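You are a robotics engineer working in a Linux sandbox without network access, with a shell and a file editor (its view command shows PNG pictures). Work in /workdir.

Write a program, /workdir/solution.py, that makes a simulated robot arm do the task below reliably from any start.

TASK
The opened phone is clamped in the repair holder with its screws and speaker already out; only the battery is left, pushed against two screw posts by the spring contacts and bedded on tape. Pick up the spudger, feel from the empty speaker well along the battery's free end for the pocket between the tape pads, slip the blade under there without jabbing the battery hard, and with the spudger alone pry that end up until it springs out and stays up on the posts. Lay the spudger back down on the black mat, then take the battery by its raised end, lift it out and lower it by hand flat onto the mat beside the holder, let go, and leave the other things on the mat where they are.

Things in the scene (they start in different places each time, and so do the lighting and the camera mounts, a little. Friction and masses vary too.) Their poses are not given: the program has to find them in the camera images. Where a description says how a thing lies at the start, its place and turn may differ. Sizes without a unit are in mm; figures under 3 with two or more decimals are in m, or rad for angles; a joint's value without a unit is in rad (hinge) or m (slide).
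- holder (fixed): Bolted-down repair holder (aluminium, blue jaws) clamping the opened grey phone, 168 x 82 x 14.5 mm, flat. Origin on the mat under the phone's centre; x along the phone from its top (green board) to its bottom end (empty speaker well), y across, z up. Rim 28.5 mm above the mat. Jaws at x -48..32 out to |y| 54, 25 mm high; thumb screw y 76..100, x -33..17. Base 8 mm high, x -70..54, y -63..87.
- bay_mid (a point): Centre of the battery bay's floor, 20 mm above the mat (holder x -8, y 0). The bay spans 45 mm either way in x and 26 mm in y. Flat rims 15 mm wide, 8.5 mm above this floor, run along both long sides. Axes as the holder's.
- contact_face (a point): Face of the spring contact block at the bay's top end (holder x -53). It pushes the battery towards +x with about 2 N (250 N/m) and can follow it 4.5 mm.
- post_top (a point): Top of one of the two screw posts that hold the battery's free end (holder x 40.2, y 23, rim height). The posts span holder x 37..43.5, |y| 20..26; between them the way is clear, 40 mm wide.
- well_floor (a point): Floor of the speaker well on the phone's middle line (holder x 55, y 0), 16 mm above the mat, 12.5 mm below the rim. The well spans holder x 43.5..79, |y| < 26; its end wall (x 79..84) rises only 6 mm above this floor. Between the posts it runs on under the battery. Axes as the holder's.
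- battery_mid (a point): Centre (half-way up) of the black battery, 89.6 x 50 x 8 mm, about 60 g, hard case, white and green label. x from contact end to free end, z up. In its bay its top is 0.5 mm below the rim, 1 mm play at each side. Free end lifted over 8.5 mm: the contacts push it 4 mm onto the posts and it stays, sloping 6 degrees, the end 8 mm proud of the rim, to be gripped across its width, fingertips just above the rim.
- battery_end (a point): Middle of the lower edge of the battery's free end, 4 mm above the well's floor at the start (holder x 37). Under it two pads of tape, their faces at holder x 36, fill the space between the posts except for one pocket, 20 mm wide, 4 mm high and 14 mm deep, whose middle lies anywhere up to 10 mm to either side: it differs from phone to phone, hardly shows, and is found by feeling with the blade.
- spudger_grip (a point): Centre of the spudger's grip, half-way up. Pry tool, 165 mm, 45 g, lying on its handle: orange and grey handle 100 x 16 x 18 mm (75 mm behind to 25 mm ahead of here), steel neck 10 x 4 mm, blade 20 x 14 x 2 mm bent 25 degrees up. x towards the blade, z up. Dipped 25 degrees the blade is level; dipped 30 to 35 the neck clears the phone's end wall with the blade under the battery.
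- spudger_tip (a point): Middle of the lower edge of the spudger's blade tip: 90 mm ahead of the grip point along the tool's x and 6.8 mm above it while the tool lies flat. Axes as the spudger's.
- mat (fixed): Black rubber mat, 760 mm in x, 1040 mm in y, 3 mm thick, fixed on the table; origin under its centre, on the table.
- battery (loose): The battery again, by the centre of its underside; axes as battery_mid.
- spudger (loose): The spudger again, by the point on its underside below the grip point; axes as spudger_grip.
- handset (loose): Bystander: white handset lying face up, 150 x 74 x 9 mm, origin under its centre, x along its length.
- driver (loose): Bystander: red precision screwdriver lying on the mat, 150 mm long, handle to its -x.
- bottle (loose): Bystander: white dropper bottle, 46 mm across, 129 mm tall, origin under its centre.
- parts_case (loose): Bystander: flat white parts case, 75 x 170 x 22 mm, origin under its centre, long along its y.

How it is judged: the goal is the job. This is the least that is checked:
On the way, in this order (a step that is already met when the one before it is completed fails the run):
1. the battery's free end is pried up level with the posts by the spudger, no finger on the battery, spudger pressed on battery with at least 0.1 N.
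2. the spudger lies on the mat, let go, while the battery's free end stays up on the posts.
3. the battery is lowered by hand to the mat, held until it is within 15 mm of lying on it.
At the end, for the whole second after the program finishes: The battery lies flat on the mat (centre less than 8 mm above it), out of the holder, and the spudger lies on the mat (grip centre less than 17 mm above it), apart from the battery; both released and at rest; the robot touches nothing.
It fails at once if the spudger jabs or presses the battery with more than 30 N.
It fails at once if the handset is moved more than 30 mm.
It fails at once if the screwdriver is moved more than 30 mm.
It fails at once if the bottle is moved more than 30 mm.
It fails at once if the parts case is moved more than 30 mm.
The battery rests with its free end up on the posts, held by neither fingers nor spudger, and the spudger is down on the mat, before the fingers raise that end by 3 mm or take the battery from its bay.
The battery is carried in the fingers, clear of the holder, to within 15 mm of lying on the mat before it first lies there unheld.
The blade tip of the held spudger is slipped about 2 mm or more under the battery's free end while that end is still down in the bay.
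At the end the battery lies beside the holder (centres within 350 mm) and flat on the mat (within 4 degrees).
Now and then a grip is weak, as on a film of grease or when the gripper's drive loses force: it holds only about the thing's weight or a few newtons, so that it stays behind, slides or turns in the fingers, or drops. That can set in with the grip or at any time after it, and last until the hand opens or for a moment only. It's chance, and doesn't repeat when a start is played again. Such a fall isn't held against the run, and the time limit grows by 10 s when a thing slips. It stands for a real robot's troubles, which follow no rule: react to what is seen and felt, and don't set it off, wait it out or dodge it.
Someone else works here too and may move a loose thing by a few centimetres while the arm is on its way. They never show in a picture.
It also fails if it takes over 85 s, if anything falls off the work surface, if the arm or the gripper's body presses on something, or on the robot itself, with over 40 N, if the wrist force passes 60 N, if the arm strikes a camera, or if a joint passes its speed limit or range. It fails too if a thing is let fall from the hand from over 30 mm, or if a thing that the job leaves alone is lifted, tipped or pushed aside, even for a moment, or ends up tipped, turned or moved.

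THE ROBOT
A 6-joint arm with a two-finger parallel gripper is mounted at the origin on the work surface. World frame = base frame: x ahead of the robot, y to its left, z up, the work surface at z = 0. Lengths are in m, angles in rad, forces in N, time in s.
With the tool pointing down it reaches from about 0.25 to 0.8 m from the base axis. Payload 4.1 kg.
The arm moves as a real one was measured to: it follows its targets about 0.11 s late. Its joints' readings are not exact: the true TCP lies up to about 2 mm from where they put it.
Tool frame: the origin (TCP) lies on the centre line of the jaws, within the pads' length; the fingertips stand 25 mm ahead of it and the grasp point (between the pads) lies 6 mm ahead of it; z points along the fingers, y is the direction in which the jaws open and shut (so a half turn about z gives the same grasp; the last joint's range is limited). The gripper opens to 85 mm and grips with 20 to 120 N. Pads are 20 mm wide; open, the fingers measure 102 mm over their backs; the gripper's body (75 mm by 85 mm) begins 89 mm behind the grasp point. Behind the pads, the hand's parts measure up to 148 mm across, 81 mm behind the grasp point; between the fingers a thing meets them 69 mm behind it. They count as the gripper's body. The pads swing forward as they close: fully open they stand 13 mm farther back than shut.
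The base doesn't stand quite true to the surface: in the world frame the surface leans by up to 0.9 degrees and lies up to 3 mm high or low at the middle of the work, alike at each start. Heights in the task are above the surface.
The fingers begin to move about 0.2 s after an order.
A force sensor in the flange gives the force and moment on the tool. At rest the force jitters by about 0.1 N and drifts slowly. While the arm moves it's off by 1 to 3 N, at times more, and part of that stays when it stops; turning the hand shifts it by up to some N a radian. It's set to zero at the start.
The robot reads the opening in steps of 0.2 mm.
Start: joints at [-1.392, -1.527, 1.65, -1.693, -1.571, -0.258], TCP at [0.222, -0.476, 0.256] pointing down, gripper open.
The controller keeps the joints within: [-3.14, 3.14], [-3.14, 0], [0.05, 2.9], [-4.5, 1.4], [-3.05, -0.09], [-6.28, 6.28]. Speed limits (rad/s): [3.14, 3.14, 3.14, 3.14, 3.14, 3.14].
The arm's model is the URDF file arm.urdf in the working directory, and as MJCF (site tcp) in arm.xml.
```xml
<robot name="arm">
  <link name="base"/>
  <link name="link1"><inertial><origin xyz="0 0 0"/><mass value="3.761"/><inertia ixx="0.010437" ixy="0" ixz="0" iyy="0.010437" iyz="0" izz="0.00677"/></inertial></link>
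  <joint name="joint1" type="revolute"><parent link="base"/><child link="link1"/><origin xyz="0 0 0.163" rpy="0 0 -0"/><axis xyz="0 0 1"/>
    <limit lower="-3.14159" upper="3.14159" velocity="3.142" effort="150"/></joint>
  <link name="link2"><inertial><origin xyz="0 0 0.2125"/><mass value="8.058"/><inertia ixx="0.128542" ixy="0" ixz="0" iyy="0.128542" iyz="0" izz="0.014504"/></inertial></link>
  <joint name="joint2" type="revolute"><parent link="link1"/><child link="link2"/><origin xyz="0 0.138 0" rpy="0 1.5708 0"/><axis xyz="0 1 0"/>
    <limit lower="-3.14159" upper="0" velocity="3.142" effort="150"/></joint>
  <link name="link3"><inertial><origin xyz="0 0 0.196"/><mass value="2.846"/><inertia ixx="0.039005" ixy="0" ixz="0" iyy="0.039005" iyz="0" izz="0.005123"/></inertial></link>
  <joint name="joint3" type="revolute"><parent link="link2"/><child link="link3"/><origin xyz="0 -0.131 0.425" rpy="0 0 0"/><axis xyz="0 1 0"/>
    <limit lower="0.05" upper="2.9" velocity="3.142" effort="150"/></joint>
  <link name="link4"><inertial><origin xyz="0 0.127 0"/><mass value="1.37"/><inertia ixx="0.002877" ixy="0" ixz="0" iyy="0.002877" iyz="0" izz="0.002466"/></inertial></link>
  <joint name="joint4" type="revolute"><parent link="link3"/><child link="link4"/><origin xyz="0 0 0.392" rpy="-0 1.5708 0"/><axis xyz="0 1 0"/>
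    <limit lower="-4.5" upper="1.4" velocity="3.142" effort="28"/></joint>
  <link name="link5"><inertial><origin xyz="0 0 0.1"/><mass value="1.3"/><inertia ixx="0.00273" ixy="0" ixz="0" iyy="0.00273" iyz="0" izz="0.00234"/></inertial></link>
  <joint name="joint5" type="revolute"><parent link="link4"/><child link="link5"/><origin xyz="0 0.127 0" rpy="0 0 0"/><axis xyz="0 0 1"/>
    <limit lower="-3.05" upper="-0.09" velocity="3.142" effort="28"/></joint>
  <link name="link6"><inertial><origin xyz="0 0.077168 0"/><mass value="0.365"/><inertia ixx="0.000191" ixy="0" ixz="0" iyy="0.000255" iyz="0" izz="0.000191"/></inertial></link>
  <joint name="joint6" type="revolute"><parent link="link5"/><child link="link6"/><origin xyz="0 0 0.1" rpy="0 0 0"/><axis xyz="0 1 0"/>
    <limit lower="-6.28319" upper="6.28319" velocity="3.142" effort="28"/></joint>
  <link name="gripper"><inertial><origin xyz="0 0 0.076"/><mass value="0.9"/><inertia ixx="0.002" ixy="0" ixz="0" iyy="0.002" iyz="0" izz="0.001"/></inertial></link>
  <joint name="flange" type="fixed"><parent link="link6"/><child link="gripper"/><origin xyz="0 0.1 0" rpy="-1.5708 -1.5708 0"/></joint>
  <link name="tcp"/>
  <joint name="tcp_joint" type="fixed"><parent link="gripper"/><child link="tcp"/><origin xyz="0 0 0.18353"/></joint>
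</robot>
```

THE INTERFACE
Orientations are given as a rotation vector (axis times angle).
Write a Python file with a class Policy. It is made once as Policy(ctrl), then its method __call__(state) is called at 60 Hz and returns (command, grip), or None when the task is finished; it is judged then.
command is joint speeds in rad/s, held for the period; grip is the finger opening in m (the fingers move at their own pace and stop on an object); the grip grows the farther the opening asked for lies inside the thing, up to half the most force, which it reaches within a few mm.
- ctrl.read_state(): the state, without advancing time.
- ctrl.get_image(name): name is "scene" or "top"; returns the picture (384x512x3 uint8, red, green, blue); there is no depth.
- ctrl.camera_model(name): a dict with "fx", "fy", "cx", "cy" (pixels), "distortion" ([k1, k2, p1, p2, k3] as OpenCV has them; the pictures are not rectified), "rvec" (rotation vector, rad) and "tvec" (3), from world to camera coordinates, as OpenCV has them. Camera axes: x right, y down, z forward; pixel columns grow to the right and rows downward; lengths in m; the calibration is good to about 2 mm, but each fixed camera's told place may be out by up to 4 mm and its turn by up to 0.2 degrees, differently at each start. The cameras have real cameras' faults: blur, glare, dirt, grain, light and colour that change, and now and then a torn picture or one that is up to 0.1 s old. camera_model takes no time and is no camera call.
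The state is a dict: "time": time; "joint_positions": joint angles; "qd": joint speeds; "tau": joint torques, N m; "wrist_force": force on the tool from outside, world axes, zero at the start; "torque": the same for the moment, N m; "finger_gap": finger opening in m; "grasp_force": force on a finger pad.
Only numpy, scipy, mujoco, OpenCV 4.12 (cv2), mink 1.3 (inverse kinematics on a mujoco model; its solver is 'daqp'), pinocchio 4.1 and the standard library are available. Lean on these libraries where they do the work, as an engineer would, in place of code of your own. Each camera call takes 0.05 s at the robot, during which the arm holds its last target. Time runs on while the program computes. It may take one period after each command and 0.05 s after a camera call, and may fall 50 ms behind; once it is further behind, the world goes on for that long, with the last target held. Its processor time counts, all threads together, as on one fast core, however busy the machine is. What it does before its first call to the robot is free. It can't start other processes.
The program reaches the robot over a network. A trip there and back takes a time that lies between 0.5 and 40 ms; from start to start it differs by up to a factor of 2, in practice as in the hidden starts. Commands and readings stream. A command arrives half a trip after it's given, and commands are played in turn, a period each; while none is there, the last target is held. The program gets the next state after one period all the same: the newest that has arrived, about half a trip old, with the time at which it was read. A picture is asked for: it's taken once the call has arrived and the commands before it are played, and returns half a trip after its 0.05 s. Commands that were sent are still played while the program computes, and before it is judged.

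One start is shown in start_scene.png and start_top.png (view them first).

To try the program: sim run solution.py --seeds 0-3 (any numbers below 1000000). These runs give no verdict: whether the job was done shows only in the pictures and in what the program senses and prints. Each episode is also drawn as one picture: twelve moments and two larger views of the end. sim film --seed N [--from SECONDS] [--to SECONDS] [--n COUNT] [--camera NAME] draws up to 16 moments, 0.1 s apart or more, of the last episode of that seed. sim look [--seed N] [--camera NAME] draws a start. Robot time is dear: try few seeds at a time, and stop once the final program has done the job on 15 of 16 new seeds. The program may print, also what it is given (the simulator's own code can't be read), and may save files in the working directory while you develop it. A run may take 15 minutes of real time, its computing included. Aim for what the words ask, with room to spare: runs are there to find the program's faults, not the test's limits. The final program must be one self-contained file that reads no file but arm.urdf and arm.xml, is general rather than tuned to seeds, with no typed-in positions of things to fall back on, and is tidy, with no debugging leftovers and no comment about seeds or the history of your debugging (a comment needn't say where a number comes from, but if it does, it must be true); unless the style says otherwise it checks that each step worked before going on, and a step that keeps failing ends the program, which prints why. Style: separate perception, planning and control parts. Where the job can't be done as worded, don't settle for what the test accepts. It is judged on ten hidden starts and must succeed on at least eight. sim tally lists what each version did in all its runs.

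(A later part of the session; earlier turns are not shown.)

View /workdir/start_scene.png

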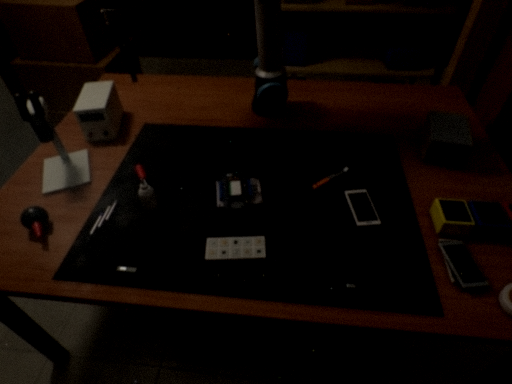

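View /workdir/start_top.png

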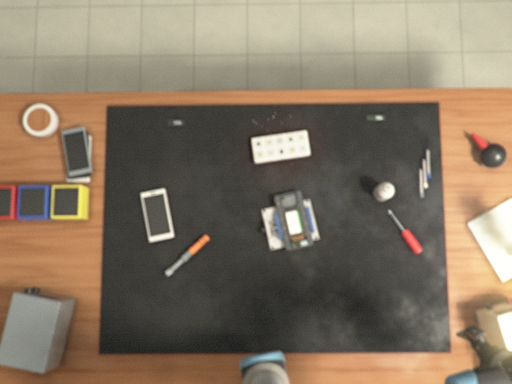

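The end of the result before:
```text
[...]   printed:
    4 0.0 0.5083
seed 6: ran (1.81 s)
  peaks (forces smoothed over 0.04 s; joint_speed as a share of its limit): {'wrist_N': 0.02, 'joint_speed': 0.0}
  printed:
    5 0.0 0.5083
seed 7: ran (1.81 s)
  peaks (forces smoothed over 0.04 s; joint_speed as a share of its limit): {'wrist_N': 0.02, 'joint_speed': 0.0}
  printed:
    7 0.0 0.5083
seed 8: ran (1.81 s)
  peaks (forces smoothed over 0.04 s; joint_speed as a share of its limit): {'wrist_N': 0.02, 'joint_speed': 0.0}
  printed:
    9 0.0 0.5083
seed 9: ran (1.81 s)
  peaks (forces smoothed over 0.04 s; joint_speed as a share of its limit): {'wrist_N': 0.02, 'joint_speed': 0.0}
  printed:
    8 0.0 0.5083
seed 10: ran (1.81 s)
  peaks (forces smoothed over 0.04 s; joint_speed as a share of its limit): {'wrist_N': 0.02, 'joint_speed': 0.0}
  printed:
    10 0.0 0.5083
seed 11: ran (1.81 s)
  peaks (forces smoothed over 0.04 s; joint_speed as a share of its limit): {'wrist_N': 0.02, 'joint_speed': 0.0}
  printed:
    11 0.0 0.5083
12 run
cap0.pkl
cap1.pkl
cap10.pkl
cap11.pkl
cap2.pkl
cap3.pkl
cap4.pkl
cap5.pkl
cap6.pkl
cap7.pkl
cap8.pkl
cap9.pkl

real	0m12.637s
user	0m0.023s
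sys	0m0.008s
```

```bash
cd /workdir; python -c "
import cv2,numpy as np,pickle
ims=[]
for k in range(12):
    d=pickle.load(open(f'dev/data/cap{k}.pkl','rb'))
    for n in d:
        m=d[n]['model'];R=cv2.Rodrigues(m['rvec'])[0];print(k,n,(-R.T@m['tvec']).round(3),R[2].round(3),round(m['fx']),end=' | ')
    print()
    a=np.mean(d['scene']['ims'],0)[...,::-1]
    ims.append((255*(a/255)**.55).astype('uint8'))
cv2.imwrite('/tmp/z.png',np.vstack([np.hstack(ims[r*3:r*3+3]) for r in range(4)]))"
```

View /tmp/z.png

```text
0 top [ 0.456 -0.013  1.478] [ 0.089  0.004 -0.996] 484 | 0 scene [1.348 0.135 0.84 ] [-0.685 -0.136 -0.715] 344 | 
1 top [ 0.427 -0.009  1.444] [ 0.119  0.023 -0.993] 484 | 1 scene [1.332 0.135 0.839] [-0.678 -0.116 -0.725] 344 | 
2 top [0.431 0.019 1.445] [ 0.125 -0.021 -0.992] 484 | 2 scene [1.342 0.131 0.845] [-0.66  -0.127 -0.74 ] 344 | 
3 top [ 4.290e-01 -1.000e-03  1.462e+00] [ 0.122 -0.    -0.993] 484 | 3 scene [1.359 0.111 0.843] [-0.686 -0.105 -0.72 ] 344 | 
4 top [ 0.433 -0.002  1.477] [ 0.114 -0.007 -0.993] 484 | 4 scene [1.37  0.131 0.841] [-0.692 -0.13  -0.71 ] 344 | 
5 top [0.426 0.003 1.442] [ 0.136 -0.01  -0.991] 484 | 5 scene [1.36  0.137 0.848] [-0.686 -0.123 -0.717] 344 | 
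6 top [ 0.447 -0.01   1.47 ] [ 0.121 -0.001 -0.993] 484 | 6 scene [1.372 0.126 0.833] [-0.716 -0.121 -0.688] 344 | 
7 top [ 4.160e-01 -1.000e-03  1.453e+00] [ 0.134  0.012 -0.991] 484 | 7 scene [1.334 0.116 0.819] [-0.679 -0.116 -0.725] 344 | 
8 top [ 0.443 -0.008  1.461] [ 0.123  0.013 -0.992] 484 | 8 scene [1.331 0.13  0.847] [-0.683 -0.1   -0.723] 344 | 
9 top [0.43  0.014 1.478] [ 0.12  -0.009 -0.993] 484 | 9 scene [1.357 0.149 0.838] [-0.688 -0.144 -0.712] 344 | 
10 top [ 0.426 -0.007  1.466] [ 0.125  0.023 -0.992] 484 | 10 scene [1.37  0.122 0.821] [-0.691 -0.125 -0.712] 344 | 
11 top [ 0.442 -0.     1.479] [ 0.096  0.011 -0.995] 484 | 11 scene [1.341 0.125 0.852] [-0.667 -0.105 -0.738] 344 |
```

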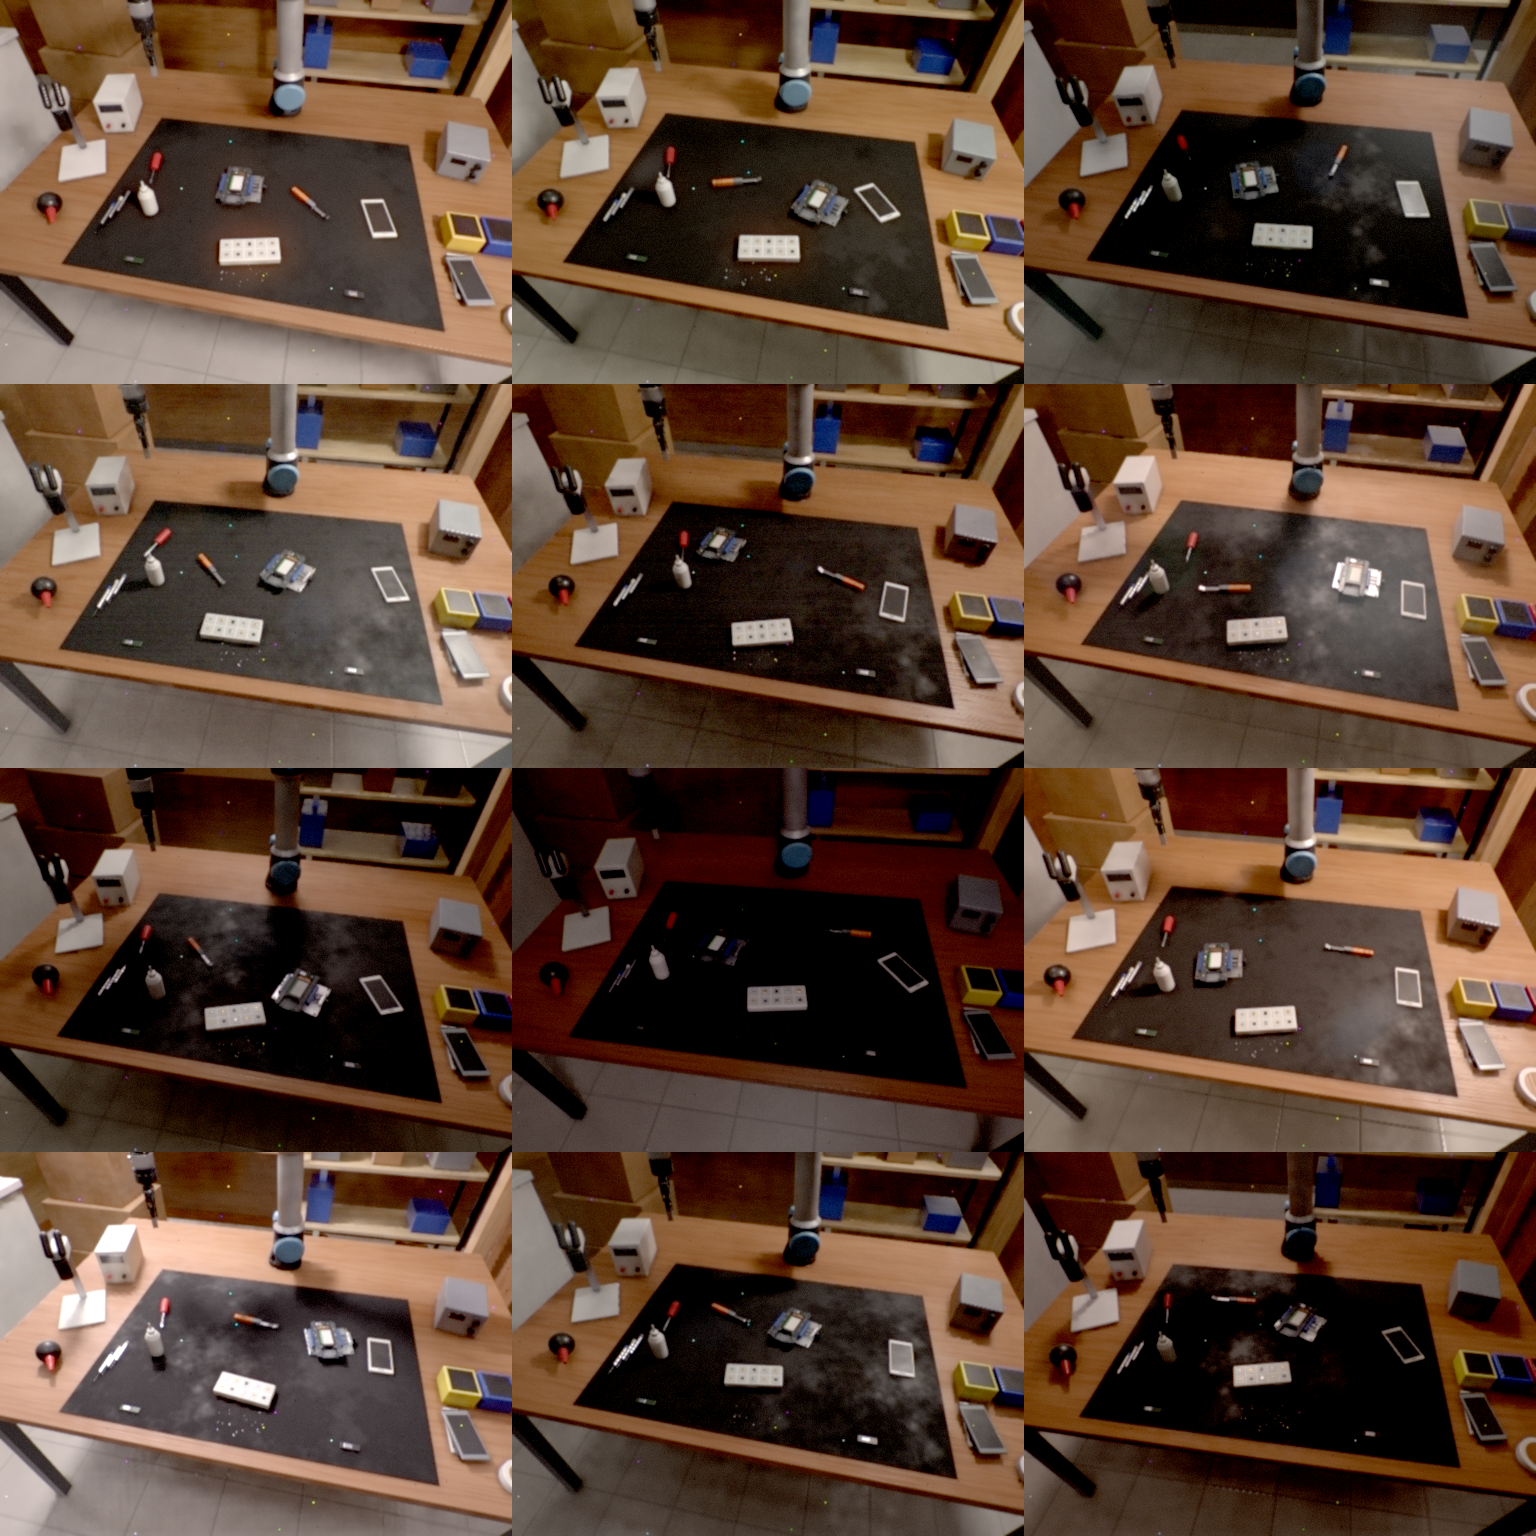

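```bash
cd /workdir; cat > dev/v0.py <<'E'
import cv2,numpy as np,pickle
def load(k): return pickle.load(open(f'dev/data/cap{k}.pkl','rb'))
def proj(m,P):
    K=np.array([[m['fx'],0,m['cx']],[0,m['fy'],m['cy']],[0,0,1]])
    return cv2.projectPoints(P.reshape(-1,3),m['rvec'],m['tvec'],K,m['distortion'])[0].reshape(P.shape[:-1]+(2,)).astype('f4')
def rect(m,im,pose,xr,yr,z,res):
    X,Y=np.meshgrid(np.arange(*xr,res),np.arange(*yr,res)[::-1])
    c,s=np.cos(pose[2]),np.sin(pose[2])
    P=np.stack([pose[0]+c*X-s*Y,pose[1]+s*X+c*Y,0*X+z],-1)
    return cv2.remap(im.astype('f4'),proj(m,P),None,cv2.INTER_CUBIC)
if __name__=='__main__':
  out=[];out2=[]
  for k in range(12):
    d=load(k);m=d['top']['model'];im=np.mean(d['top']['ims'],0)
    r=rect(m,im,(0,0,0),(.25,.8),(-.4,.4),.03,.002)
    g=cv2.GaussianBlur(r,(0,0),1)
    # label: bright solid blob adjacent to green
    gr=cv2.GaussianBlur(g[...,1]-(g[...,0]+g[...,2])/2,(0,0),3)
    bl=cv2.GaussianBlur(g[...,2]-g[...,0],(0,0),3)
    L=g.mean(2); n,lab,st,ce=cv2.connectedComponentsWithStats(cv2.morphologyEx((L>.85*L.max()).astype('u1'),cv2.MORPH_OPEN,np.ones((7,7))))
    c=[i for i in range(1,n) if 350<st[i,4]<750]
    if not c: print(k,'none');continue
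    i=max(c,key=lambda i:gr[cv2.dilate((lab==i).astype('u1'),np.ones((7,7)))>0].max())
    ys,xs=np.nonzero(lab==i);p=np.c_[.25+xs*.002,.398-ys*.002];w,v=np.linalg.eigh(np.cov(p.T));a=np.arctan(v[1,1]/v[0,1])
    print(k,p.mean(0),a)
    out.append(rect(m,im,(*p.mean(0),a),(-.1,.11),(-.09,.12),.03,.0005))
  while len(out)<12: out.append(np.mean(out,0))
  cv2.imwrite('/tmp/z.png',np.vstack([np.hstack(out[r*4:r*4+4]) for r in range(3)])[...,::-1])
E
python dev/v0.py
```

View /tmp/z.png

```text
0 [ 0.53872662 -0.09597122] 0.07429812852384733
1 [0.57892477 0.16536147] -0.3315148027010915
2 [ 0.55996697 -0.11610811] 0.3818883086269654
3 [0.52522222 0.08313333] -0.397942571834899
4 [ 0.4338522  -0.23082075] -0.1496502543130426
5 [0.52095793 0.24177994] -0.09389593139141603
6 [0.64228502 0.13906763] -0.34229271957424634
7 [ 0.5424502  -0.19560558] -0.20133584213395558
8 [0.46003409 0.22296212] 1.502417039483575
9 [0.48577206 0.21027941] 0.22183425117870717
10 [0.48062791 0.04343189] -0.2588959739697987
11 [0.46273871 0.05580645] -0.360289867177179
[ WARN:0@0.983] global loadsave.cpp:1063 imwrite_ Unsupported depth image for selected encoder is fallbacked to CV_8U.
```

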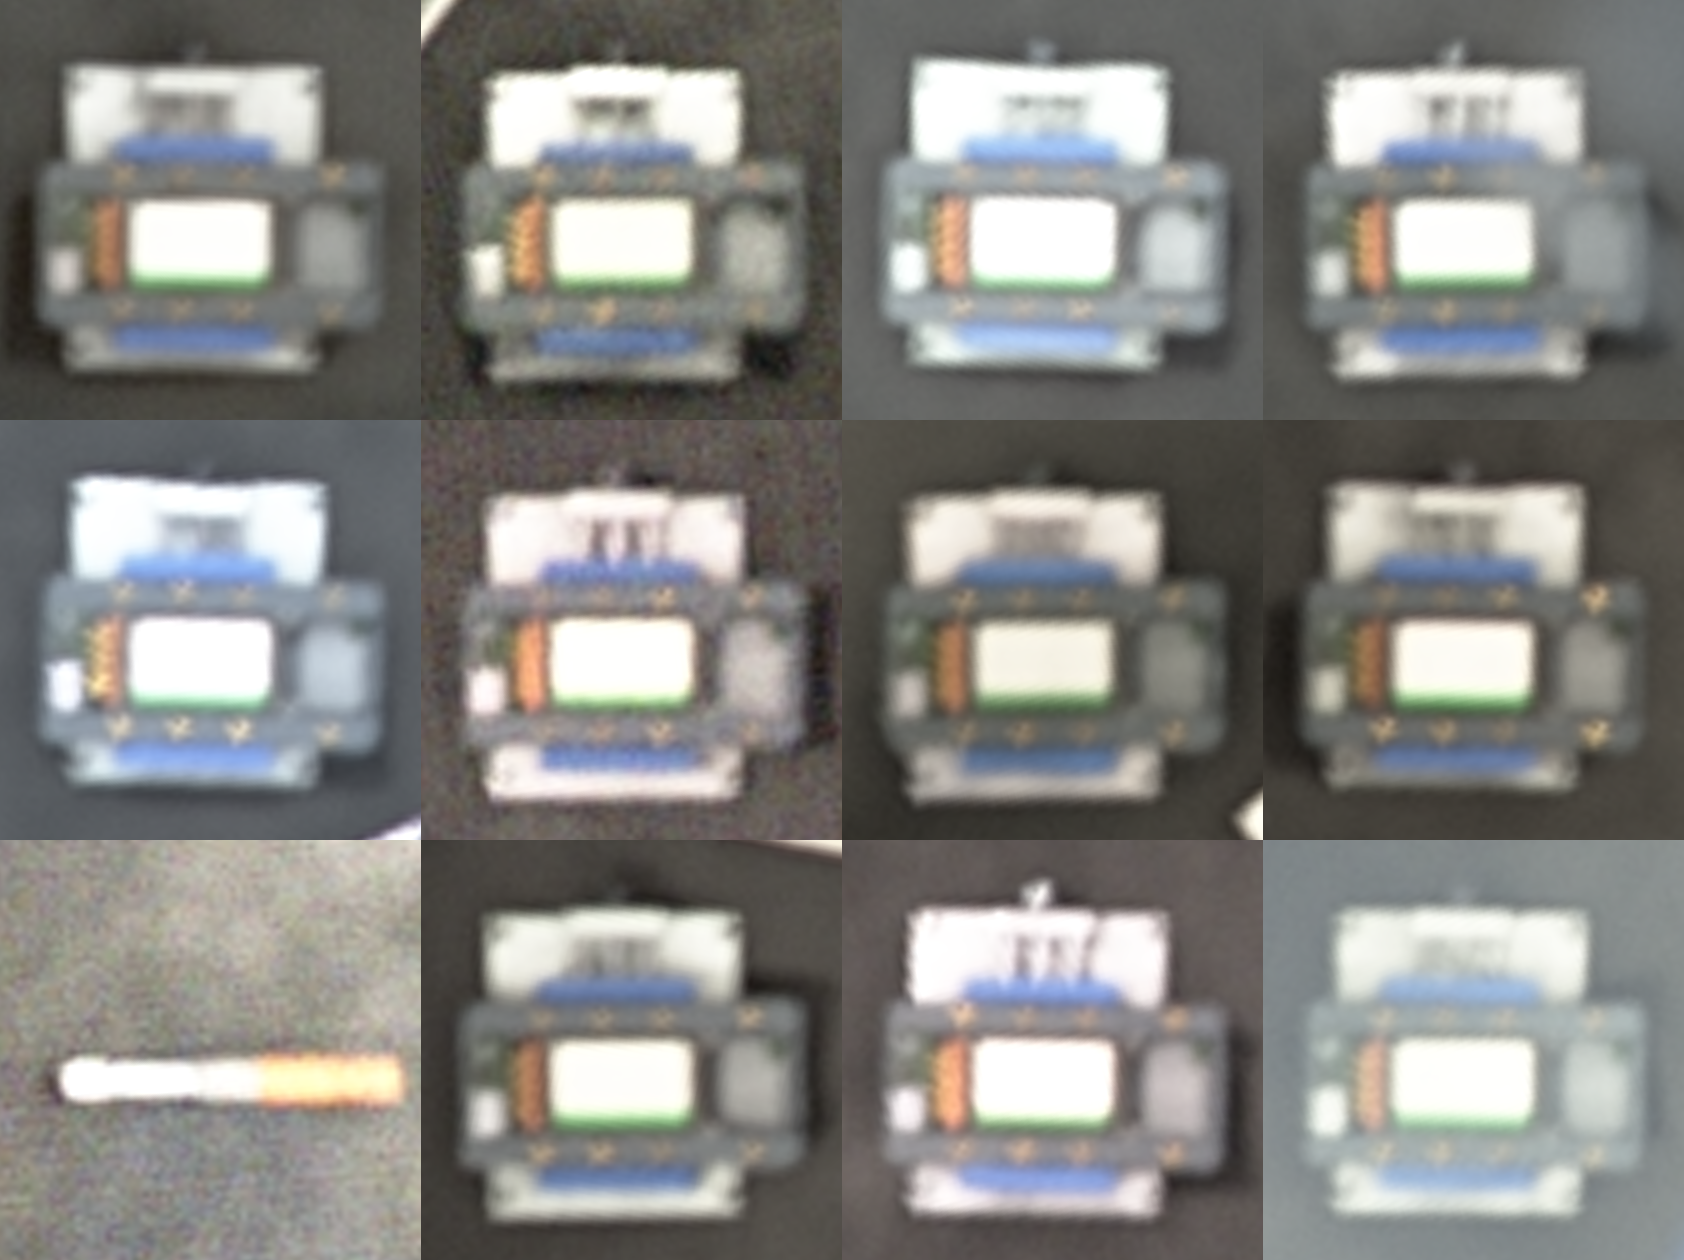

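```bash
cd /workdir; cat > dev/p_head.py <<'E'
"""Pry a phone battery up with a spudger, then lift it out onto the mat.

Perception fits box models of the things to the two cameras' pictures. Planning
turns their poses into hand poses and free places on the mat. Control streams
joint speeds and feels for contacts. Job strings the steps together.
"""
from collections import deque
from dataclasses import dataclass

import cv2
import mujoco
import numpy as np
from scipy.spatial.transform import Rotation

cv2.setNumThreads(1)

MM = 1e-3
DT = 1 / 60
X, Y, Z = np.eye(3)

# Heights above the mat and holder coordinates, from the task's description.
MAT_TOP = 3 * MM
RIM = 28.5 * MM
WELL_FLOOR = 16 * MM
WELL_SIDE = 26 * MM
BATTERY_END = 37 * MM
BATTERY_LENGTH = 89.6 * MM
BATTERY_WIDTH = 50 * MM
BATTERY_SPRING = 4 * MM
HANDLE_WIDTH = 16 * MM
HANDLE_HEIGHT = 18 * MM
BLADE_WIDTH = 14 * MM
TIP = np.array([90, 0, 15.8]) * MM  # blade tip, from the spudger's underside origin
FINGERTIP = 25 * MM


class Failure(Exception):
    """A step cannot be done; the program ends."""


class Setback(Exception):
    """A step went wrong in a way that another try may mend."""


def pose(position=(0, 0, 0), yaw=0.0, pitch=0.0, roll=0.0):
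    """Homogeneous transform; a positive pitch dips the x axis."""
    T = np.eye(4)
    T[:3, :3] = Rotation.from_euler("ZYX", [yaw, pitch, roll]).as_matrix()
    T[:3, 3] = position
    return T


def shifted(T, offset):
    """T moved by an offset given in world axes."""
    T = T.copy()
    T[:3, 3] += offset
    return T


def apply(T, points):
    return np.asarray(points) @ T[:3, :3].T + T[:3, 3]


def yaw_of(T):
    return np.arctan2(T[1, 0], T[0, 0])


def wrap(angle):
    return (angle + np.pi) % (2 * np.pi) - np.pi


E
cat > dev/p_perc.py <<'E'
# ------------------------------------------------------------------ perception

# A model is a list of boxes, lowest first: x, y and z ranges in mm and a rough
# colour. The colours serve the coarse search only; the fit solves for its own.
DARK, GREY, STEEL, WHITE = (70, 70, 70), (110, 115, 115), (200, 200, 200), (255, 255, 255)
BLUE, GREEN, ORANGE = (105, 135, 215), (110, 190, 110), (250, 150, 85)

HOLDER = [
    (-70, 54, -63, 87, 0, 8, STEEL),
    (-30, 14, 54, 76, 8, 16, GREY),
    (-33, 17, 76, 86, 8, 24, STEEL),
    (-48, 32, 41, 54, 8, 25, BLUE),
    (-48, 32, -54, -41, 8, 25, BLUE),
    (-84, 84, -41, 41, 14, 28, GREY),
    (46, 77, -22, 22, 22, 22, (150, 155, 155)),
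    (-81, -64, -25, 25, 26, 26, DARK),
    (-80, -67, -21, -1, 27, 27, STEEL),
    (-62, -49, -22, 22, 28, 28, ORANGE),
]
BATTERY = [
    (-44.8, 44.8, -25, 25, 7, 8, DARK),
    (-34, 35, -21, -14, 8, 8, GREEN),
    (-34, 35, -14, 20, 8, 8, WHITE),
]
SPUDGER = [
    (25, 72, -5, 5, 7, 11, STEEL),
    (72, 90, -7, 7, 11, 14, STEEL),
    (-5, 25, -8, 8, 0, 18, (160, 160, 160)),
    (-75, -5, -8, 8, 0, 18, ORANGE),
]
MAT = [(-380, 380, -520, 520, 0, 0, DARK)]
BATTERY_IN_BAY = pose((BATTERY_END - BATTERY_LENGTH / 2, 0, 20 * MM))

BOX_CORNERS = np.array([[i, 2 + j, 4 + k] for i in (0, 1) for j in (0, 1) for k in (0, 1)])
BOX_FACES = [(0, -1, [0, 1, 3, 2]), (0, 1, [4, 5, 7, 6]), (1, -1, [0, 1, 5, 4]),
             (1, 1, [2, 3, 7, 6]), (2, -1, [0, 2, 6, 4]), (2, 1, [1, 3, 7, 5])]


def corners(box):
    return np.array(box[:6])[BOX_CORNERS] * MM


class Camera:
    """Projection between the world and one camera's pixels."""

    def __init__(self, model):
        self.K = np.array([[model["fx"], 0, model["cx"]], [0, model["fy"], model["cy"]], [0, 0, 1]])
        self.distortion = np.asarray(model["distortion"], float)
        self.rvec = np.asarray(model["rvec"], float)
        self.tvec = np.asarray(model["tvec"], float)
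        self.R = cv2.Rodrigues(self.rvec)[0]
        self.centre = -self.R.T @ self.tvec

    def project(self, points):
        points = np.ascontiguousarray(points, float)
        pixels = cv2.projectPoints(points.reshape(-1, 3), self.rvec, self.tvec, self.K, self.distortion)[0]
        return pixels.reshape(points.shape[:-1] + (2,))

    def pixels_per_metre(self, point):
        return self.K[0, 0] / (self.R[2] @ (point - self.centre))


@dataclass
class View:
    """A picture, its camera, and the pixels that the arm hides."""
    camera: Camera
    image: np.ndarray
    hidden: np.ndarray


@dataclass
class Fit:
    """A fitted pose, the share of contrast it explains, and the share of the thing in sight."""
    pose: np.ndarray
    quality: float
    visible: float


class Plan:
    """A grid over the work surface, onto which pictures are laid flat."""

    CELL = 4 * MM
    ORIGIN = np.array([0.0, -0.7])
    SHAPE = (275, 350)

    def __init__(self, camera):
        self.xy = np.moveaxis(np.indices(self.SHAPE), 0, -1) * self.CELL + self.ORIGIN
        points = np.dstack([self.xy, np.full(self.SHAPE, 15 * MM)])
        self.pixels = camera.project(points).astype(np.float32)

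    def flatten(self, image):
        return cv2.remap(image, self.pixels, None, cv2.INTER_LINEAR, borderMode=cv2.BORDER_REPLICATE)

    def footprint(self, model, T, margin=0.0):
        mask = np.zeros(self.SHAPE, np.uint8)
        for box in model:
            cells = (apply(T, corners(box))[:, :2] - self.ORIGIN) / self.CELL
            cv2.fillConvexPoly(mask, cv2.convexHull(np.rint(cells[:, ::-1]).astype(np.int32)), 1)
        if margin < 0:
            return cv2.distanceTransform(mask, cv2.DIST_L2, 3) * self.CELL > -margin
        return cv2.distanceTransform(1 - mask, cv2.DIST_L2, 3) * self.CELL <= margin


def opponent_colours(image):
    """Brightness and two colour differences, with the colours stressed."""
    weights = np.array([[0.2, 0.2, 0.2], [1, 0, -1], [-0.7, 1.4, -0.7]], np.float32)
    return cv2.transform(image.astype(np.float32), weights)


def search(plan, view, parts, region, step=10, keep=3):
    """Coarse poses (x, y, yaw) of a model within a region of the plan, best first."""
    boxes = [(apply(T, corners(box))[:, :2], box[6]) for model, T in parts for box in model]
    half = int(max(np.linalg.norm(c, axis=1).max() for c, _ in boxes) / plan.CELL) + 3
    fine = np.full((4 * (2 * half + 1),) * 2 + (3,), DARK, np.uint8)
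    for points, colour in boxes:
        cells = points[:, ::-1] / plan.CELL * 4 + (len(fine) - 1) / 2
        cv2.fillConvexPoly(fine, cv2.convexHull(np.rint(cells).astype(np.int32)), colour)
    template = cv2.resize(fine, None, fx=0.25, fy=0.25, interpolation=cv2.INTER_AREA)
    template = opponent_colours(template) - opponent_colours(np.array([[DARK]]))

    def band_pass(image):
        return cv2.GaussianBlur(image, (0, 0), 0.8) - cv2.GaussianBlur(image, (0, 0), 4)

    usable = region & (plan.flatten(view.hidden) == 0)
    picture = band_pass(opponent_colours(plan.flatten(view.image))) * usable[..., None]
    picture = cv2.copyMakeBorder(picture, half, half, half, half, cv2.BORDER_CONSTANT)
    column, row, width, height = cv2.boundingRect(region.astype(np.uint8))
    picture = picture[row:row + height + 2 * half, column:column + width + 2 * half]
    energy = np.sum(picture ** 2, axis=2)
    best = np.zeros((height, width), np.float32)
    best_yaw = np.zeros((height, width))
    for degrees in range(0, 360, step):
        turn = cv2.getRotationMatrix2D((half, half), degrees, 1)
        turned = cv2.warpAffine(template, turn, template.shape[:2])
        support = cv2.dilate((np.abs(turned).sum(2) > 5).astype(np.float32), np.ones((7, 7)))
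        turned = band_pass(turned) * support[..., None]
        power = np.sum(turned ** 2)
        local = cv2.matchTemplate(energy, support, cv2.TM_CCORR)
        score = cv2.matchTemplate(picture, turned, cv2.TM_CCORR) / np.sqrt(power * (local + 0.05 * power))
        best_yaw[score > best] = np.radians(degrees)
        best = np.maximum(best, score)
    found = []
    for _ in range(keep):
        _, score, _, (j, i) = cv2.minMaxLoc(best)
        found.append((*plan.xy[row + i, column + j], best_yaw[i, j], score))
        cv2.circle(best, (j, i), 12, 0, -1)
    return found


class Window:
    """The pixels round a thing in one view, and a soft rendering of boxes into them."""

    BLUR = 1.0  # pixels

    def __init__(self, view, parts, margin):
        self.camera = view.camera
        outline = self.camera.project(np.vstack([apply(T, corners(b)) for m, T in parts for b in m]))
        mask = np.zeros(view.hidden.shape, np.uint8)
        cv2.fillConvexPoly(mask, cv2.convexHull(np.rint(outline).astype(np.int32)), 1)
        mask = cv2.dilate(mask, cv2.getStructuringElement(cv2.MORPH_ELLIPSE, (2 * margin + 1,) * 2))
        rows, columns = np.nonzero(mask & (view.hidden == 0))
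        self.visible = len(rows) / max(1, mask.sum())
        self.pixels = np.array([columns, rows, np.ones(len(rows))], np.float32)
        self.colours = view.image[rows, columns].astype(np.float32)
        slopes = (self.pixels[:2] - outline.mean(0)[:, None]) / 40
        self.ground = np.vstack([self.pixels[2:], slopes]).astype(np.float32)

    def render(self, parts):
        """How much of each pixel the ground and each box's top and sides cover."""
        layers, clear = [], np.ones(self.pixels.shape[1], np.float32)
        for model, T in parts[::-1]:
            eye = T[:3, :3].T @ (self.camera.centre - T[:3, 3]) / MM
            projected = self.camera.project(apply(T, np.array([corners(box) for box in model])))
            for box, points in zip(model[::-1], projected[::-1]):
                cover = np.zeros((2, len(clear)), np.float32)
                for axis, side, index in BOX_FACES:
                    facing = side * (eye[axis] - box[2 * axis + (side > 0)]) > 0
                    if facing and (axis == 2 or box[5] > box[4]):
                        cover[int(axis != 2)] += self.quad(points[index])
                layers.extend(cover * clear)
                clear = clear * np.maximum(0, 1 - cover.sum(0))
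        return np.vstack([self.ground * clear, layers]).T

    def quad(self, points):
        edges = points[[1, 2, 3, 0]] - points
        normals = edges[:, ::-1] * (-1, 1) / (np.hypot(*edges.T)[:, None] + 1e-9)
        normals *= np.sign(normals[0] @ (points[2] - points[0]))
        lines = np.c_[normals, -np.sum(normals * points, axis=1)] * (0.85 / self.BLUR)
        inside = np.tanh(lines.astype(np.float32) @ self.pixels)
        return np.maximum(0, inside[0] + inside[2]) * np.maximum(0, inside[1] + inside[3]) / 4


def refine(views, build, start, steps, rounds=8, margin=5):
    """Robust Gauss-Newton fit of the parameters of build(p) -> [(model, pose)] to the views.

    Returns the parameters, the share of contrast explained and the share in sight.
    `steps` gives each parameter's scale, about a third of a pixel's worth.
    """
    p, steps = np.array(start, float), np.asarray(steps, float)
    windows = [Window(view, build(p), margin) for view in views]
    visible = max(w.visible for w in windows)
    windows = [w for w in windows if w.visible > 0.25]
    if not windows:
        return p, 0.0, visible
    weights = [np.ones((len(w.colours), 1), np.float32) for w in windows]
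    for _ in range(rounds):
        H, g, quality = 0.05 * np.eye(len(p)), np.zeros(len(p)), []
        for window, weight in zip(windows, weights):
            A = window.render(build(p))
            mean = window.colours.mean(0)
            solve = np.linalg.solve(A.T @ (A * weight) + 0.05 * np.eye(A.shape[1]), (A * weight).T)
            solve = solve.astype(np.float32)
            palette = solve @ (window.colours - mean)
            error = window.colours - mean - A @ palette
            size = np.sum(error ** 2, axis=1, keepdims=True)
            spread = 2 * np.median(size) + 0.1 * size.mean() + 1
            slopes = [(window.render(build(p + d)) - A) @ palette for d in np.diag(steps)]
            J = np.array([((s - A @ (solve @ s)) * np.sqrt(weight)).ravel() for s in slopes])
            H += J @ J.T / spread
            g += J @ (error * np.sqrt(weight)).ravel() / spread
            weight[:] = 1 / (1 + size / (6 * spread))
            quality.append(1 - size.sum() / (np.sum((window.colours - mean) ** 2) + 1))
        move = np.linalg.solve(H, g)
        p += steps * move / max(1, np.abs(move).max() / 5)
        if np.abs(move).max() < 0.08:
            break
    return p, max(quality), visible


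E
cat > dev/t1.py <<'E'
exec(open('dev/p_head.py').read()+open('dev/p_perc.py').read())
import pickle,time
np.set_printoptions(precision=4,suppress=True,linewidth=200)
res=[]
for k in range(12):
    d=pickle.load(open(f'dev/data/cap{k}.pkl','rb'))
    V={n:View(Camera(d[n]['model']),np.mean(d[n]['ims'],0).astype('f4'),np.zeros((384,512),'u1')) for n in d}
    t=time.process_time();plan=Plan(V['top'].camera)
    region=plan.footprint(MAT,pose((.62,0,0)),-.02)
    t1=time.process_time()
    h=search(plan,V['top'],[(HOLDER,np.eye(4)),(BATTERY,BATTERY_IN_BAY)],region)
    s=search(plan,V['top'],[(SPUDGER,np.eye(4))],region)
    t2=time.process_time()
    def bh(p):
        T=pose((p[0],p[1],MAT_TOP),p[2]);return [(HOLDER,T),(BATTERY,T@BATTERY_IN_BAY)]
    bs=lambda p:[(SPUDGER,pose((p[0],p[1],MAT_TOP),p[2]))]
    ph,qh,_=refine([V['top']],bh,h[0][:3],[MM,MM,.015],12);ps,qs,_=refine([V['top']],bs,s[0][:3],[MM,MM,.015],12)
    t3=time.process_time()
    ph2,qh2,_=refine([V['scene']],bh,ph,[MM,MM,.015],12);ps2,qs2,_=refine([V['scene']],bs,ps,[MM,MM,.015],12)
    print(k,np.array([a[3] for a in h+s]).round(2),ph,ps,np.array([qh,qs,qh2,qs2]).round(2),((ph2-ph)*[1e3,1e3,57]).round(1),((ps2-ps)*[1e3,1e3,57]).round(1),np.diff([t,t1,t2,t3]).round(2))
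    res.append((ph,ps))
pickle.dump(res,open('dev/data/poses.pkl','wb'))
import sys;sys.path.insert(0,'dev')
from v0 import rect,load
A=np.mean([rect(load(k)['top']['model'],np.mean(load(k)['top']['ims'],0),res[k][0],(-.1,.1),(-.08,.11),.031,.00025) for k in range(12)],0)
B=np.mean([rect(load(k)['top']['model'],np.mean(load(k)['top']['ims'],0),res[k][1],(-.1,.1),(-.02,.02),.018,.00025) for k in range(12)],0)
for im,M,y0 in((A,HOLDER+[(b[0]-7.8,b[1]-7.8)+b[2:] for b in BATTERY],110),(B,SPUDGER,20)):
    for b in M: cv2.rectangle(im,(int((b[0]+100)*4),int((y0-b[2])*4)),(int((b[1]+100)*4),int((y0-b[3])*4)),(255,0,0),1)
cv2.imwrite('/tmp/z.png',np.vstack([A,B])[...,::-1].clip(0,255).astype('u1'))
E
OPENBLAS_NUM_THREADS=1 python dev/t1.py
```

View /tmp/z.png

```text
0 [0.76 0.29 0.28 0.87 0.79 0.72] [ 0.5445 -0.0974  0.0761] [0.5708 0.1532 0.8394] [0.91 0.96 0.95 0.95] [ 3.9  2.4 -0.6] [ 0.7 -0.7 -0.2] [0.04 0.52 0.07]
1 [0.75 0.29 0.26 0.89 0.78 0.72] [0.5853 0.1618 5.9608] [ 0.5368 -0.1197  1.8837] [0.86 0.94 0.94 0.96] [-4.8 -0.8  0.2] [-4.9  1.9 -0.6] [0.02 0.53 0.02]
2 [0.79 0.29 0.28 0.7  0.65 0.63] [ 0.5664 -0.1153  0.3631] [ 0.4353 -0.3939  0.6537] [0.92 0.89 0.93 0.92] [ 9.7 -4.1 -0.4] [ 6.2 -5.  -2.2] [0.02 0.54 0.06]
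3 [0.82 0.3  0.28 0.81 0.79 0.68] [0.5308 0.0783 5.9153] [ 0.5544 -0.1703  0.7564] [0.91 0.96 0.92 0.92] [-0.  -0.6 -0.5] [ 0.4 -1.2 -0.2] [0.02 0.54 0.05]
4 [0.81 0.28 0.27 0.68 0.62 0.57] [ 0.4398 -0.2336  6.1131] [0.5337 0.2271 4.2929] [0.92 0.93 0.94 0.93] [ 2.1 -3.9  0.6] [ 0.7 -3.4  0.3] [0.02 0.54 0.05]
5 [0.75 0.28 0.27 0.88 0.8  0.7 ] [0.5268 0.2394 6.1876] [ 0.6506 -0.1667  4.9102] [0.92 0.95 0.93 0.95] [ 0.9 -3.9  0.7] [-1.3 -1.3  0.4] [0.02 0.54 0.06]
6 [0.79 0.29 0.26 0.83 0.81 0.7 ] [0.6476 0.1346 5.9483] [ 0.5158 -0.2247  0.766 ] [0.95 0.97 0.83 0.87] [-3.2 -1.7  0.8] [-4.5 -3.   0.2] [0.02 0.53 0.03]
7 [0.8  0.28 0.26 0.86 0.78 0.69] [ 0.5483 -0.1991  6.0802] [0.4126 0.2411 4.6768] [0.91 0.93 0.95 0.93] [-0.8  1.1 -0.5] [ 2.6  3.2 -0.5] [0.05 0.57 0.04]
8 [0.73 0.26 0.25 0.49 0.47 0.44] [ 0.6034 -0.1935  0.223 ] [0.462  0.2483 4.6496] [0.9  0.81 0.95 0.95] [-2.9 -1.   0.1] [-2.9 -1.3  0.4] [0.02 0.56 0.07]
9 [0.76 0.29 0.27 0.88 0.81 0.65] [0.4926 0.2104 0.2336] [ 0.4388 -0.0509  1.4292] [0.94 0.95 0.91 0.81] [10.6 -2.8 -0.4] [-2.6 -2.  -4.8] [0.02 0.56 0.04]
10 [0.76 0.3  0.29 0.83 0.73 0.66] [0.4858 0.0392 6.0141] [ 0.4558 -0.1923  1.1913] [0.91 0.96 0.92 0.89] [ 7.6  1.1 -0.5] [ 7.7  3.2 -0.8] [0.02 0.54 0.06]
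11 [0.8  0.27 0.26 0.81 0.72 0.47] [0.4678 0.0515 5.9172] [ 0.3787 -0.1903  4.7292] [0.94 0.92 0.87 0.96] [ 7.1 -6.4  1. ] [ 6.4 -4.  -1.4] [0.02 0.55 0.04]
```

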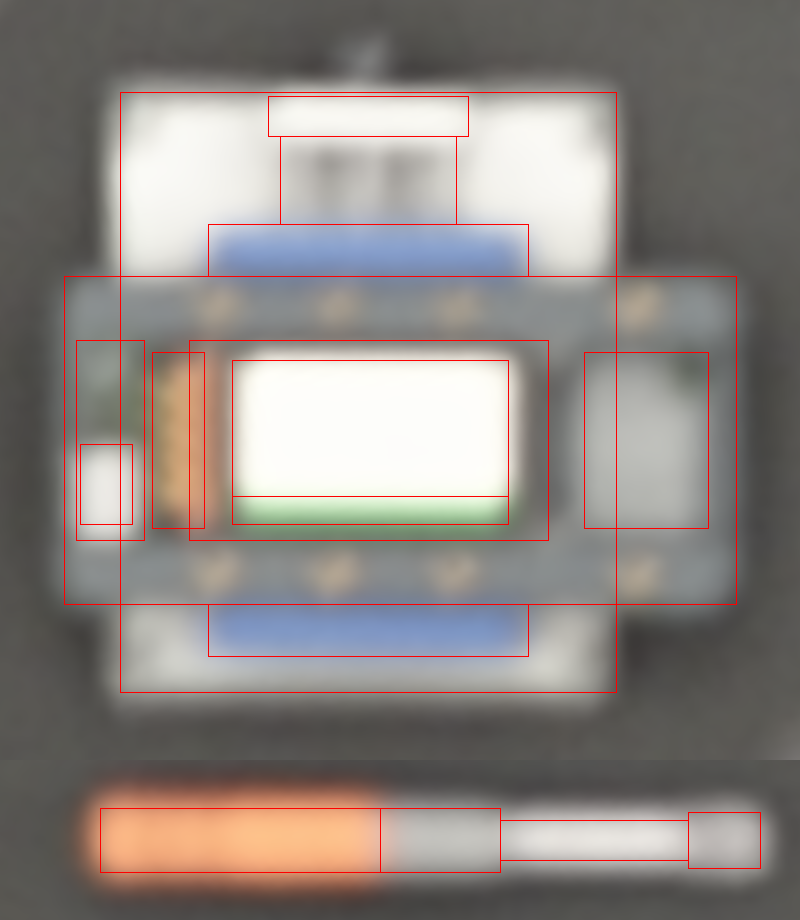

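```bash
cd /workdir; python - <<'E'
s=open('dev/p_perc.py').read()
s=s.replace("[[0.2, 0.2, 0.2], [1, 0, -1], [-0.7, 1.4, -0.7]]","[[0.2, 0.2, 0.2], [0.5, -0.5, 0], [0, 1.5, -1.5]]")
s=s.replace("self.colours = view.image[rows, columns].astype(np.float32)","self.colours = view.image[rows, columns].astype(np.float32) ** self.GAMMA\n        self.colours *= 200 / (np.percentile(self.colours, 98) + 1) if len(rows) else 1")
s=s.replace("    BLUR = 1.0  # pixels\n","    BLUR = 1.0  # pixels\n    GAMMA = 1.8\n")
s=s.replace("""    (-62, -49, -22, 22, 28, 28, ORANGE),
""","""    (-60, -53, -20, 20, 28, 28, (200, 165, 110)),
""").replace("""    (-34, 35, -21, -14, 8, 8, GREEN),
    (-34, 35, -14, 20, 8, 8, WHITE),""","""    (-44.8, -38, -23, 23, 8, 8, ORANGE),
    (-32, 36, -21, -13, 8, 8, GREEN),
    (-32, 36, -13, 21, 8, 8, WHITE),""")
open('dev/p_perc.py','w').write(s)
E
OPENBLAS_NUM_THREADS=1 python dev/t1.py
cat > dev/t2.py <<'E'
exec(open('dev/p_head.py').read()+open('dev/p_perc.py').read())
import pickle
from scipy.optimize import least_squares
np.set_printoptions(precision=1,suppress=True,linewidth=200)
res=pickle.load(open('dev/data/poses.pkl','rb'))
VV=[]
for k in range(12):
    d=pickle.load(open(f'dev/data/cap{k}.pkl','rb'))
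    VV.append({n:View(Camera(d[n]['model']),np.mean(d[n]['ims'],0).astype('f4'),np.zeros((384,512),'u1')) for n in d})
for cam in('top','scene'):
  for g in (1,1.5,2.2):
    for b in (.7,.9,1.1,1.3):
      Window.GAMMA=g;Window.BLUR=b
      def bh(p):
        T=pose((p[0],p[1],MAT_TOP),p[2]);return [(HOLDER,T),(BATTERY,T@BATTERY_IN_BAY)]
      print(cam,g,b,np.mean([refine([VV[k][cam]],bh,res[k][0],[MM,MM,.015],12)[1] for k in range(12)]).round(3))
Window.GAMMA=1.8;Window.BLUR=1
for cam in('top','scene'):
  out=[];o2=[]
  for k in range(12):
    def bh(p):
        T=pose((p[0],p[1],MAT_TOP),p[2]);return [(HOLDER,T),([BATTERY[0],(-44.8,p[8],-23,23,8,8,0),(p[3],p[4],p[5],p[6],8,8,0),(p[3],p[4],p[6],p[7],8,8,0)],T@BATTERY_IN_BAY)]
    out.append(refine([VV[k][cam]],bh,[*res[k][0],-32,36,-21,-13,21,-38],[MM,MM,.015]+[1]*6,15)[0][3:])
    bs=lambda p:[([(p[4],72,-5,5,7,11,0),(72,p[5],-7,7,11,14,0),(p[3],p[4],-8,8,0,18,0),(-75,p[3],-8,8,0,18,0)],pose((p[0],p[1],MAT_TOP),p[2]))]
    o2.append(refine([VV[k][cam]],bs,[*res[k][1],-5,25,90],[MM,MM,.015,1,1,1],15)[0][3:])
  print(cam,np.median(out,0),np.std(out,0),np.median(o2,0),np.std(o2,0))
E
OPENBLAS_NUM_THREADS=1 python dev/t2.py
```

```text
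0 [0.8  0.31 0.31 0.89 0.73 0.54] [ 0.5441 -0.098   0.0699] [0.5701 0.1523 0.838 ] [0.9  0.96 0.97 0.97] [ 3.9  1.6 -0.3] [ 2.  -0.1 -0.2] [0.04 0.58 0.07]
1 [0.77 0.28 0.28 0.89 0.73 0.58] [0.5842 0.1623 5.9598] [ 0.5365 -0.1194  1.8812] [0.83 0.97 0.96 0.96] [-5.2 -2.5 -0.1] [-3.8  2.6  0.1] [0.02 0.58 0.06]
2 [0.8  0.31 0.28 0.76 0.69 0.56] [ 0.566  -0.1148  0.364 ] [0.4033 0.171  6.0228] [0.92 0.92 0.83 0.9 ] [ 7.5 -1.5 -1.3] [11.1 -4.6  0.3] [0.02 0.59 0.09]
3 [0.84 0.29 0.29 0.8  0.74 0.51] [0.5298 0.0784 5.9137] [ 0.5542 -0.1699  0.7533] [0.91 0.98 0.92 0.93] [-0.6 -1.4 -1.2] [ 1.8 -1.2 -0.2] [0.02 0.57 0.04]
4 [0.82 0.28 0.27 0.77 0.61 0.57] [ 0.4395 -0.2333  6.1119] [0.5335 0.2267 4.2934] [0.92 0.95 0.96 0.86] [ 1.1 -5.6  0.7] [ 0.9 -3.3  0. ] [0.02 0.57 0.09]
5 [0.78 0.3  0.3  0.87 0.73 0.57] [0.5264 0.239  6.1878] [ 0.6499 -0.1664  4.9116] [0.93 0.97 0.92 0.85] [ 1.2 -3.7  0.6] [-0.1 -1.2  0.3] [0.02 0.58 0.06]
6 [0.82 0.29 0.27 0.77 0.73 0.52] [0.6469 0.1342 5.9498] [ 0.5158 -0.2243  0.7626] [0.95 0.98 0.61 0.83] [-2.9 -1.3  0.6] [-4.7 -4.  -0.1] [0.03 0.57 0.05]
7 [0.82 0.29 0.27 0.87 0.72 0.52] [ 0.5474 -0.1993  6.0757] [0.4127 0.2408 4.6736] [0.9  0.97 0.94 0.95] [-0.7  0.4  0.9] [ 4.5  1.4 -0.1] [0.02 0.55 0.07]
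8 [0.75 0.27 0.26 0.7  0.57 0.55] [ 0.603  -0.1932  0.223 ] [0.4622 0.2485 4.6589] [0.9  0.83 0.97 0.96] [-2.8 -2.5  0.1] [-3.3 -1.7 -0.3] [0.02 0.56 0.08]
9 [0.78 0.31 0.28 0.85 0.72 0.58] [0.4921 0.2097 0.2336] [ 0.4386 -0.0511  1.4311] [0.94 0.98 0.9  0.63] [ 9.9 -2.2 -0.7] [-5.1 -2.2 -3.3] [0.02 0.55 0.06]
10 [0.81 0.32 0.3  0.88 0.69 0.5 ] [0.4856 0.0395 6.01  ] [ 0.4556 -0.1924  1.1906] [0.92 0.98 0.9  0.88] [ 6.3 -0.3 -0.8] [ 9.   4.2 -0.9] [0.02 0.57 0.06]
11 [0.82 0.28 0.27 0.86 0.71 0.51] [0.4674 0.0516 5.9168] [ 0.3788 -0.1902  4.7284] [0.95 0.93 0.66 0.92] [ 6.  -7.   0.5] [ 7.4 -4.1 -0.9] [0.02 0.57 0.04]
top 1 0.7 0.911
top 1 0.9 0.92
top 1 1.1 0.923
top 1 1.3 0.924
top 1.5 0.7 0.908
top 1.5 0.9 0.917
top 1.5 1.1 0.921
top 1.5 1.3 0.922
top 2.2 0.7 0.9
top 2.2 0.9 0.909
top 2.2 1.1 0.914
top 2.2 1.3 0.916
scene 1 0.7 0.908
scene 1 0.9 0.915
scene 1 1.1 0.916
scene 1 1.3 0.915
scene 1.5 0.7 0.885
scene 1.5 0.9 0.895
scene 1.5 1.1 0.898
scene 1.5 1.3 0.898
scene 2.2 0.7 0.837
scene 2.2 0.9 0.849
scene 2.2 1.1 0.855
scene 2.2 1.3 0.858
top [-33.1  36.7 -17.8 -17.   21.9 -39.4] [1.2 1.  2.2 1.6 1.  0.8] [-5.7 26.7 91.5] [ 1.7 17.6  1.2]
scene [-32.9  30.8 -17.1 -13.7  18.6 -41.3] [1.  0.9 8.6 2.8 1.5 5.7] [-5.4 22.6 86.7] [2.8 3.2 3.3]
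```

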